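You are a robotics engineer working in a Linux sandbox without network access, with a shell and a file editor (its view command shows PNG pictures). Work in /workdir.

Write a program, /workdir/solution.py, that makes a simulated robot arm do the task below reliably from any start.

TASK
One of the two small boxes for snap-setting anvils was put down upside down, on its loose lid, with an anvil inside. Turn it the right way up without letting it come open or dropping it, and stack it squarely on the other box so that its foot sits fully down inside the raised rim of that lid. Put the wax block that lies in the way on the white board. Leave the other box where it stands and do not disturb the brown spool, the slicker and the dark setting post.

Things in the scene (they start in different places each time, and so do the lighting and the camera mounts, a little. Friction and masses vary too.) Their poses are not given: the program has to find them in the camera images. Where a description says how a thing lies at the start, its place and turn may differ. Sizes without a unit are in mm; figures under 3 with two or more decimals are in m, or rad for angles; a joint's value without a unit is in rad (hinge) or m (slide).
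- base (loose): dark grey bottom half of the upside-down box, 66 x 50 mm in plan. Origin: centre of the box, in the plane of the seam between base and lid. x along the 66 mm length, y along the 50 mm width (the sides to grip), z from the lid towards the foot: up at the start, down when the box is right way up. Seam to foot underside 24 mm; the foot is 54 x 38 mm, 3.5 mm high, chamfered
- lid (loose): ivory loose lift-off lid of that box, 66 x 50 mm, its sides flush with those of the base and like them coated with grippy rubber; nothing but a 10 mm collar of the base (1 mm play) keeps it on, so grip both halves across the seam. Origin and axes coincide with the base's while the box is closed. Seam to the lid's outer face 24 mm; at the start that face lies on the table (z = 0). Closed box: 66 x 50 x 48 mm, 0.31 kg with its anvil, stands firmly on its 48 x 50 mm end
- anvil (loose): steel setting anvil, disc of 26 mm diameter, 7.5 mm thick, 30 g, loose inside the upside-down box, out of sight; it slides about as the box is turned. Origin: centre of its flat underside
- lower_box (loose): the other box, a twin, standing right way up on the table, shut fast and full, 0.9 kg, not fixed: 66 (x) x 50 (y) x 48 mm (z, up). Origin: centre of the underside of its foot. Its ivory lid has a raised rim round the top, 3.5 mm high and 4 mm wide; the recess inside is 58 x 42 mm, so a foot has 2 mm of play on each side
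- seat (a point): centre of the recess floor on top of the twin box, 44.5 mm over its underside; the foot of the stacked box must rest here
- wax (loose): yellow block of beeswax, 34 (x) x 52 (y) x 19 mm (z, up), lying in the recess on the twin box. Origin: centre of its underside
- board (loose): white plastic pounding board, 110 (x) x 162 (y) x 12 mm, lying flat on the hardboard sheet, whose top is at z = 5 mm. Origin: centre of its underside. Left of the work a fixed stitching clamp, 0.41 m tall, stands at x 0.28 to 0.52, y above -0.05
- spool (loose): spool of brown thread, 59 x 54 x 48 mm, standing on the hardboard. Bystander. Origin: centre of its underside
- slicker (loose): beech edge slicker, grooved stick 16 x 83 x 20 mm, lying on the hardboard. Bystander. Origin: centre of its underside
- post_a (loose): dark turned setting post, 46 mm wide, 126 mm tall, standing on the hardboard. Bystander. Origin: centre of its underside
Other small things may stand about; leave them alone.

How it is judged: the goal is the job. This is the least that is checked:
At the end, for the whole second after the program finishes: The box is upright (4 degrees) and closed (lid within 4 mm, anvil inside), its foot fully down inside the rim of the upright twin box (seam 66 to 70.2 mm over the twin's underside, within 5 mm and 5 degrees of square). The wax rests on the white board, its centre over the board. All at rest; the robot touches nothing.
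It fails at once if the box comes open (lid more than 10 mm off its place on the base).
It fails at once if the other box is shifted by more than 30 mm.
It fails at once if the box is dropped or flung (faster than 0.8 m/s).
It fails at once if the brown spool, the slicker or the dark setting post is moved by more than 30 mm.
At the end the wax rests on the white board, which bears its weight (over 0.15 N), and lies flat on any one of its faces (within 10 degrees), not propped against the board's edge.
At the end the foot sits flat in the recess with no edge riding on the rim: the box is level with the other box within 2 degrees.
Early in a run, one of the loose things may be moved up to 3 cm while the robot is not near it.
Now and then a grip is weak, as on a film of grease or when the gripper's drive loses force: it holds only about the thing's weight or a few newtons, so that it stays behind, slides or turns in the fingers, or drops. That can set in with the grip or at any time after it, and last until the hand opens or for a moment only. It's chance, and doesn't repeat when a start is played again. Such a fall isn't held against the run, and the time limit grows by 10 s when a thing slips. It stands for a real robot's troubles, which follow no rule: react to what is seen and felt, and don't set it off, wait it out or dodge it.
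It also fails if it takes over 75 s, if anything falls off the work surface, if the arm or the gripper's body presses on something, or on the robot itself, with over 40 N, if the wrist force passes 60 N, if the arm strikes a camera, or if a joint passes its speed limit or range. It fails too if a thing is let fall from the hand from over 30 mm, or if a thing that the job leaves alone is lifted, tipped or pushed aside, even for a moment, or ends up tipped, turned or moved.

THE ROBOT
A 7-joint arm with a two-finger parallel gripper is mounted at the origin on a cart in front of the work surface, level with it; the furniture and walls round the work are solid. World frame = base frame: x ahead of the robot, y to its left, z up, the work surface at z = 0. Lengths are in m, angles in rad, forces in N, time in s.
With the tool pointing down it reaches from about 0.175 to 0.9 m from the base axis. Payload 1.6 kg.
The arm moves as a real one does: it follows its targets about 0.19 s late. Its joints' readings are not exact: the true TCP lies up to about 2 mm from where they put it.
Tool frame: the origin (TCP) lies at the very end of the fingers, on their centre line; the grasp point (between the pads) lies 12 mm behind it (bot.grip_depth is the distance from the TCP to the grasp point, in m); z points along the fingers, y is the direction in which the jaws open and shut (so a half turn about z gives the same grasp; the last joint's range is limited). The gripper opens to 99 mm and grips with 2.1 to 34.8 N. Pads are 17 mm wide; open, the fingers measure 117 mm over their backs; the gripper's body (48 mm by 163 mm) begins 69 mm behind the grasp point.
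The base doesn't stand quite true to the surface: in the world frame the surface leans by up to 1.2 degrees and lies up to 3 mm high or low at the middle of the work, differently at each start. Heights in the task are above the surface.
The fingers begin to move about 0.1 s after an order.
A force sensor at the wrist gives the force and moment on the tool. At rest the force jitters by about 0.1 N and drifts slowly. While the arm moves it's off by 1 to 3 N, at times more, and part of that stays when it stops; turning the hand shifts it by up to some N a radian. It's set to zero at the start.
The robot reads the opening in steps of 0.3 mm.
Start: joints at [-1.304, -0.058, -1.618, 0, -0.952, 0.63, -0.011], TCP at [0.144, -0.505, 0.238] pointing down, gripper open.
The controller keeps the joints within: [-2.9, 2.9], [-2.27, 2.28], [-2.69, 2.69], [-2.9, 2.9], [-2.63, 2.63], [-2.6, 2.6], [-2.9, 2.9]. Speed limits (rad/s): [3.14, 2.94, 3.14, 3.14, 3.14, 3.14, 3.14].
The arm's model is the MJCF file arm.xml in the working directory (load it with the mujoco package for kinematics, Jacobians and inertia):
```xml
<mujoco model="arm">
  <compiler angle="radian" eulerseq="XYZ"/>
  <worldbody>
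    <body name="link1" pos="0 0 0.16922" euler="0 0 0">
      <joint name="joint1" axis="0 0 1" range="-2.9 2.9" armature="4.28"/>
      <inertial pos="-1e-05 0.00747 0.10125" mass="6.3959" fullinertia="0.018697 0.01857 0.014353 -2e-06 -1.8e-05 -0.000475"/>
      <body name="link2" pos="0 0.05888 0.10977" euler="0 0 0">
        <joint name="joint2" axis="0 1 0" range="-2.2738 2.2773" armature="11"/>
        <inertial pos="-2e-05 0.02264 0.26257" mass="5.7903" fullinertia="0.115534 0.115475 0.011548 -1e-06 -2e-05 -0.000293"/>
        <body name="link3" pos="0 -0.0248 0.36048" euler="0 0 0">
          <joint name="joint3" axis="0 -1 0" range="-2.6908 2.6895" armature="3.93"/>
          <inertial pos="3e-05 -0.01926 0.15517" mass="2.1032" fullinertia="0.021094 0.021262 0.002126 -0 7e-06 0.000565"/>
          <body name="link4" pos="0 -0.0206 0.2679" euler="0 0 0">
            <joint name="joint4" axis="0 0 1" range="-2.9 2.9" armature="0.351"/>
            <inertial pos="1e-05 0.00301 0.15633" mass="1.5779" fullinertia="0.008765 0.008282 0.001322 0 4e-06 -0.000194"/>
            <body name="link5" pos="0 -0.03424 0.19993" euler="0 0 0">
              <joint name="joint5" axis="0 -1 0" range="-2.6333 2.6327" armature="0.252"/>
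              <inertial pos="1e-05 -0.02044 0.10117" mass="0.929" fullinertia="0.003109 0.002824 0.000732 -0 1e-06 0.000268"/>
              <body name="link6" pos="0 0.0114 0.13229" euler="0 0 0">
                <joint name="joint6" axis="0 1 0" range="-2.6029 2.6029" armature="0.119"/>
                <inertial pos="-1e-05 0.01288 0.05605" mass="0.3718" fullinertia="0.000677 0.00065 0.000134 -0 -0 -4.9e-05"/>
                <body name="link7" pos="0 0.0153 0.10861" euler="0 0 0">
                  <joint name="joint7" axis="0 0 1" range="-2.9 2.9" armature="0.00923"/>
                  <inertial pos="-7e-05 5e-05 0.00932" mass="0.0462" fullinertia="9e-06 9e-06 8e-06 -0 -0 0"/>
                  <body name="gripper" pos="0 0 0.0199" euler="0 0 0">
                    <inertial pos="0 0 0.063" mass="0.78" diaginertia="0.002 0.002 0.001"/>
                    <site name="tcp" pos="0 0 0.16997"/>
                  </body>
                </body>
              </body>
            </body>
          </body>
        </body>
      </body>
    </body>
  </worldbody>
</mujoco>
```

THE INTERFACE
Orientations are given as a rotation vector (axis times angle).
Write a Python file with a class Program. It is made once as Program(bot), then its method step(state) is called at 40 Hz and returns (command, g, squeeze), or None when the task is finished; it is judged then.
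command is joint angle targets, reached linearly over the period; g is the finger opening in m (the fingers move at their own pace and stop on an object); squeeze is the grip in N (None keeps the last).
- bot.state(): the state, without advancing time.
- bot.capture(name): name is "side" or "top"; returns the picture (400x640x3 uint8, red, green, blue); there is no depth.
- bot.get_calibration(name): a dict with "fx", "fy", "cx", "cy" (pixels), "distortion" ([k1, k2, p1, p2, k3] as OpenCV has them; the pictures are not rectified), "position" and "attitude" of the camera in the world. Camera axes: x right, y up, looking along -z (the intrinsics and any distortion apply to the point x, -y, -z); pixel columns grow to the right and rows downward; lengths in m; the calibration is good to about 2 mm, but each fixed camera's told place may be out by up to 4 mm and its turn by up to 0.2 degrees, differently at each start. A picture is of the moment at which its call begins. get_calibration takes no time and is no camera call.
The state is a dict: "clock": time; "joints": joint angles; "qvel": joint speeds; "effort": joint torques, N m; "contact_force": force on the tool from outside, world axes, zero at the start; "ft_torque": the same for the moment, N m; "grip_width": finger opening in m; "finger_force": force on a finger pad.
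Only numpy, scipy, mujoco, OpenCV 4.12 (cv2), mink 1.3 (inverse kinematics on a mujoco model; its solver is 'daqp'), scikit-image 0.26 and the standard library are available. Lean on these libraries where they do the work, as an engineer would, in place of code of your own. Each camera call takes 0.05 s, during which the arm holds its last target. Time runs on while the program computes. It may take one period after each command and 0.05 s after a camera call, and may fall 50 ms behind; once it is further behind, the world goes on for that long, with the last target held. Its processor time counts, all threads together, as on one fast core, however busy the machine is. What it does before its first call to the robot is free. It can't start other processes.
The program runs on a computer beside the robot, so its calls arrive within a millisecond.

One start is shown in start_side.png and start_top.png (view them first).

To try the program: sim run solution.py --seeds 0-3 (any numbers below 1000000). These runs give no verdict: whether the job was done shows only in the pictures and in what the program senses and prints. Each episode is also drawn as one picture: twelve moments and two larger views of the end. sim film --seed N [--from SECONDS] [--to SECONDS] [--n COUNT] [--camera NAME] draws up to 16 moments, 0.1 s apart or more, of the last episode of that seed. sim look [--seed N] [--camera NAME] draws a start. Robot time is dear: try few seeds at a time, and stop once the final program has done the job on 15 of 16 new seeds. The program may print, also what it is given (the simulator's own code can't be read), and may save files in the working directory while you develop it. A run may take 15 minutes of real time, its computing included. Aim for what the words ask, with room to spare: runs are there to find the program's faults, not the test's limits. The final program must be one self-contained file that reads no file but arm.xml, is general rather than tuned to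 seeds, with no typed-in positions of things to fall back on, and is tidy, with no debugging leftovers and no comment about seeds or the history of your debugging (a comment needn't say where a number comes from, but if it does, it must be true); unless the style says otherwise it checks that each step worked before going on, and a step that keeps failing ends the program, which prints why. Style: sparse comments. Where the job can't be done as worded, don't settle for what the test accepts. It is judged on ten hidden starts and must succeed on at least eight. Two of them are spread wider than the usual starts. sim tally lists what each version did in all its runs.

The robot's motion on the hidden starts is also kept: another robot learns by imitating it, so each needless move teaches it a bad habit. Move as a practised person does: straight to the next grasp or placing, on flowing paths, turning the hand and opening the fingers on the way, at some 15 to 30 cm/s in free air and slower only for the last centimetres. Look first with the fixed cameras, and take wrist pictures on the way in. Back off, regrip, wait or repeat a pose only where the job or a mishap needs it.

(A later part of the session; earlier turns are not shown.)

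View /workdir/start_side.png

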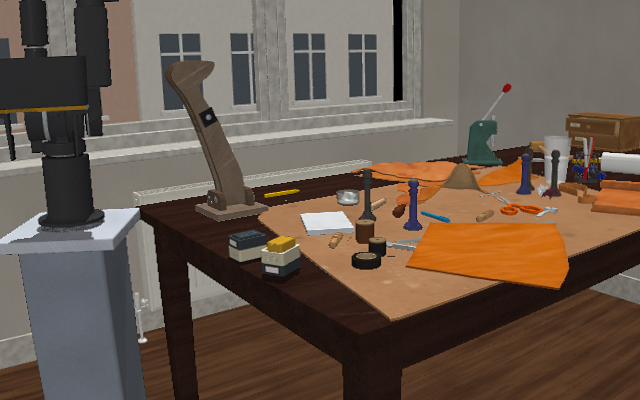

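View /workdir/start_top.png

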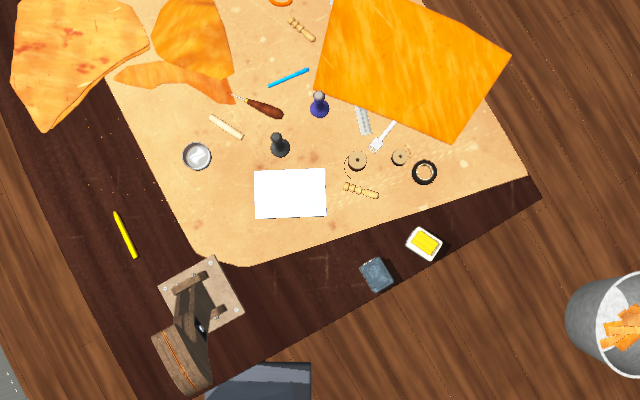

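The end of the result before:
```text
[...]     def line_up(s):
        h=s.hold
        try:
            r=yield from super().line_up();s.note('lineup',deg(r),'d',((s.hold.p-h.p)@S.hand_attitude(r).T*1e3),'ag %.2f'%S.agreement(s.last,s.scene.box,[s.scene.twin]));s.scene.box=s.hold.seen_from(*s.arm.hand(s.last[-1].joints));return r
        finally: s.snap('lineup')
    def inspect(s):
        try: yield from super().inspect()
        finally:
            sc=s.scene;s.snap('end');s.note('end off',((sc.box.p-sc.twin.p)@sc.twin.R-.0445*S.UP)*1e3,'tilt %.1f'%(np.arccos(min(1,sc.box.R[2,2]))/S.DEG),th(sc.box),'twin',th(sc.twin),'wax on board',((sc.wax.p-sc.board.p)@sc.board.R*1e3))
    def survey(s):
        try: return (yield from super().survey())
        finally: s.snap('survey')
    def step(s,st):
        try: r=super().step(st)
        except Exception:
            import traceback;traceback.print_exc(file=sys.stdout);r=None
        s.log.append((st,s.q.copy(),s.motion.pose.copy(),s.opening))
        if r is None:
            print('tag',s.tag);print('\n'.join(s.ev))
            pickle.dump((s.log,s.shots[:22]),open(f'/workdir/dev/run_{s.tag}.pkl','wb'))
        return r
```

```bash
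cd /workdir && sed -n 930,965p solution.py; sim run dev/wrap.py --seeds 32,34 2>&1 | tail -60
```

```text
                grip_yaws(box, axis), (1, -1), [(0.02, 0.105, 0), (0.02, 0.17, 0.4), (0.012, 0.105, 0.7)]):
            shape = BOX[axis], BOX[axis] + spare, self.scene.floor + height
            base = 0.6 * abs(yaw - self.motion.lead[3]) + penalty
            if inverted:
                grips = [np.r_[box.p, yaw, sense * (lean - np.pi / 2)] for lean in LEANS]
                for swerve in np.array([0, 25, -25, 50, -50, 80, -80]) * DEG:
                    onward = base + 1.1 * abs(swerve) + min(cost for cost, _ in self.seats(yaw + swerve, sense))
                    options += [(onward + 4 * shift + 2 * abs(lean - LEANS[0]), grip, shape, shift, swerve)
                                for (grip, lean), shift in product(zip(grips, LEANS), shifts)]
            elif upright or sense * level(yaw) @ box.R[:, 2] < 0:
                quarter = 0.0 if upright else sense * np.pi / 2
                options += [(base + cost, np.r_[box.p, yaw, seat[4] - quarter], shape, seat)
                            for cost, seat in self.seats(yaw, sense)]
        obstacles = [] if twin.covers(box.p) else [twin], self.scene.posts
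        return self.choose(options, self.first_turn_plan if inverted else self.stack_plan, obstacles, "box")

    # ---- handling

    def reach(self, name, planner):
        """Plan, close in while looking again, and plan anew if the thing has moved. Returns its change of yaw."""
        for _ in range(3):
            yield from self.think(planner())
            plan, expected = self.plan, getattr(self.scene, name)
            way = self.way_in(plan)
            for pose in way[:-1]:
                self.motion.add(pose, FAST, 1.4 * TURN_RATE)
            self.motion.add(way[-1], NEAR)
            self.opening = plan.opening
            if len(way) > 1:
                yield from self.within(way[-1], 0.07, 12 * DEG)
            views = yield from self.look()
            if not self.calibrated:
                yield from self.think(self.calibrate(views))
            names = ["box", "twin", "wax"] if name == "wax" else ["box", "twin"]
            yield from self.think(self.scene.update(views, names))
            self.scene.find_posts(views[0])
seed 32: ran (26.45 s)
  peaks (forces smoothed over 0.04 s; joint_speed as a share of its limit): {'wrist_N': 9.56, 'joint_speed': 0.41}
  printed:
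    At 9.4 s: the grip on the box went weak.
    At 16.8 s: the grip on the box went weak.
    Done: the box is stacked and the wax is on the board.
    tag 492296
    2.15 cal [array([-1.2, -2.8, -0.1]), array([-0.8, -0.8, -3.3])]
    2.38 reach wax [ 436.7 -167.6   51.4] yaw -25.4 twin [ 435.  -165.7   21.4] yaw 65.0 [ 436.4 -167.2   65.  -114.9   25. ] [ 600.5  -86.3   37.5 -114.9   25. ] ag 0.81
    6.00 touch -0.5
    8.05 reach box [ 542.  -435.5   22.4] yaw 60.1 twin [ 435.2 -165.4   21.3] yaw 64.8 [ 542.  -435.5   22.4 -120.   -40. ] [ 542.  -435.5   31.4 -120.    50. ] ag 0.92
    9.45 lift w -1.6
    10.47 touch -5.7
    11.40 reach box [ 540.8 -435.2   22.4] yaw 60.5 twin [ 435.2 -165.4   21.3] yaw 64.8 [ 540.8 -435.1   22.4 -119.4  -40. ] [ 540.8 -435.1   31.4 -119.4   50. ] ag 0.94
    12.50 lift w 2.3
    14.38 touch 7.4
    14.90 reach box [ 538.8 -435.6   32.2] yaw 60.0 twin [ 435.2 -165.4   21.3] yaw 64.6 [ 541.5 -434.8   38.8 -119.3  -40. ] [ 435.2 -165.4   65.8 -115.2   50. ] ag 0.90
    16.75 lift w -0.3
    17.82 touch -5.7
    18.68 reach box [ 537.6 -435.8   31.4] yaw 59.8 twin [ 435.2 -165.4   21.3] yaw 64.6 [ 537.8 -436.    31.3 -120.3  -40. ] [ 435.2 -165.4   65.8 -115.4   50. ] ag 0.92
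    19.75 lift w 3.1
    22.90 lineup [ 437.5 -165.6   72.9 -115.3   50. ] d [-2.3  0.2 -6.3] ag 0.84
    23.82 touch 0.0
    25.10 end off [ 0.4  0.5 -0.5] tilt 0.3 [ 434.9 -164.8   65.8] yaw 64.6 twin [ 435.2 -165.4   21.8] yaw 64.6 wax on board [18.5 -0.4 15. ]
seed 34: ran (22.87 s)
  peaks (forces smoothed over 0.04 s; joint_speed as a share of its limit): {'wrist_N': 8.36, 'joint_speed': 0.83}
  printed:
    Done: the box is stacked and the wax is on the board.
    tag 519693
    2.00 cal [array([1.2, 6.1, 0.1]), array([-3.1,  0.5,  0.8])]
    2.17 reach wax [ 510.2 -335.2   51.2] yaw -17.8 twin [ 510.  -334.5   21.2] yaw 75.1 [ 508.  -344.3   65.  -107.8   25. ] [ 664.4 -165.3   37.5 -107.8   25. ] ag 0.81
    6.10 touch -2.3
    9.07 reach box [ 418.  -201.3   23.5] yaw 50.5 twin [ 510.  -334.5   21.6] yaw 75.0 [ 418.  -201.3   23.5   50.5  -40. ] [ 418.  -201.3   32.5    0.5   50. ] ag 0.90
    10.93 lift w 3.1
    13.30 touch 2.5
    13.78 reach box [ 417.8 -200.2   33. ] yaw -0.2 twin [ 510.  -334.6   21.6] yaw 75.1 [ 418.  -201.3   35.     0.5  -40. ] [ 510.  -334.5   66.1 -105.    50. ] ag 0.84
    16.10 lift w 2.6
    19.27 lineup [ 511.7 -336.3   70.1 -105.5   50. ] d [-1.7  1.7 -3.3] ag 0.88
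    20.25 touch 0.0
    21.57 end off [-0.8  0.1 -0.9] tilt 1.6 [ 510.3 -335.4   65.7] yaw 74.2 twin [ 510.6 -334.6   22.2] yaw 75.1 wax on board [-16.2  13.2  13.2]
seed 32 drawn, picture: /workdir/pics/film_80_32.png
seed 34 drawn, picture: /workdir/pics/film_80_34.png
2 run
```

View /workdir/pics/film_80_34.png

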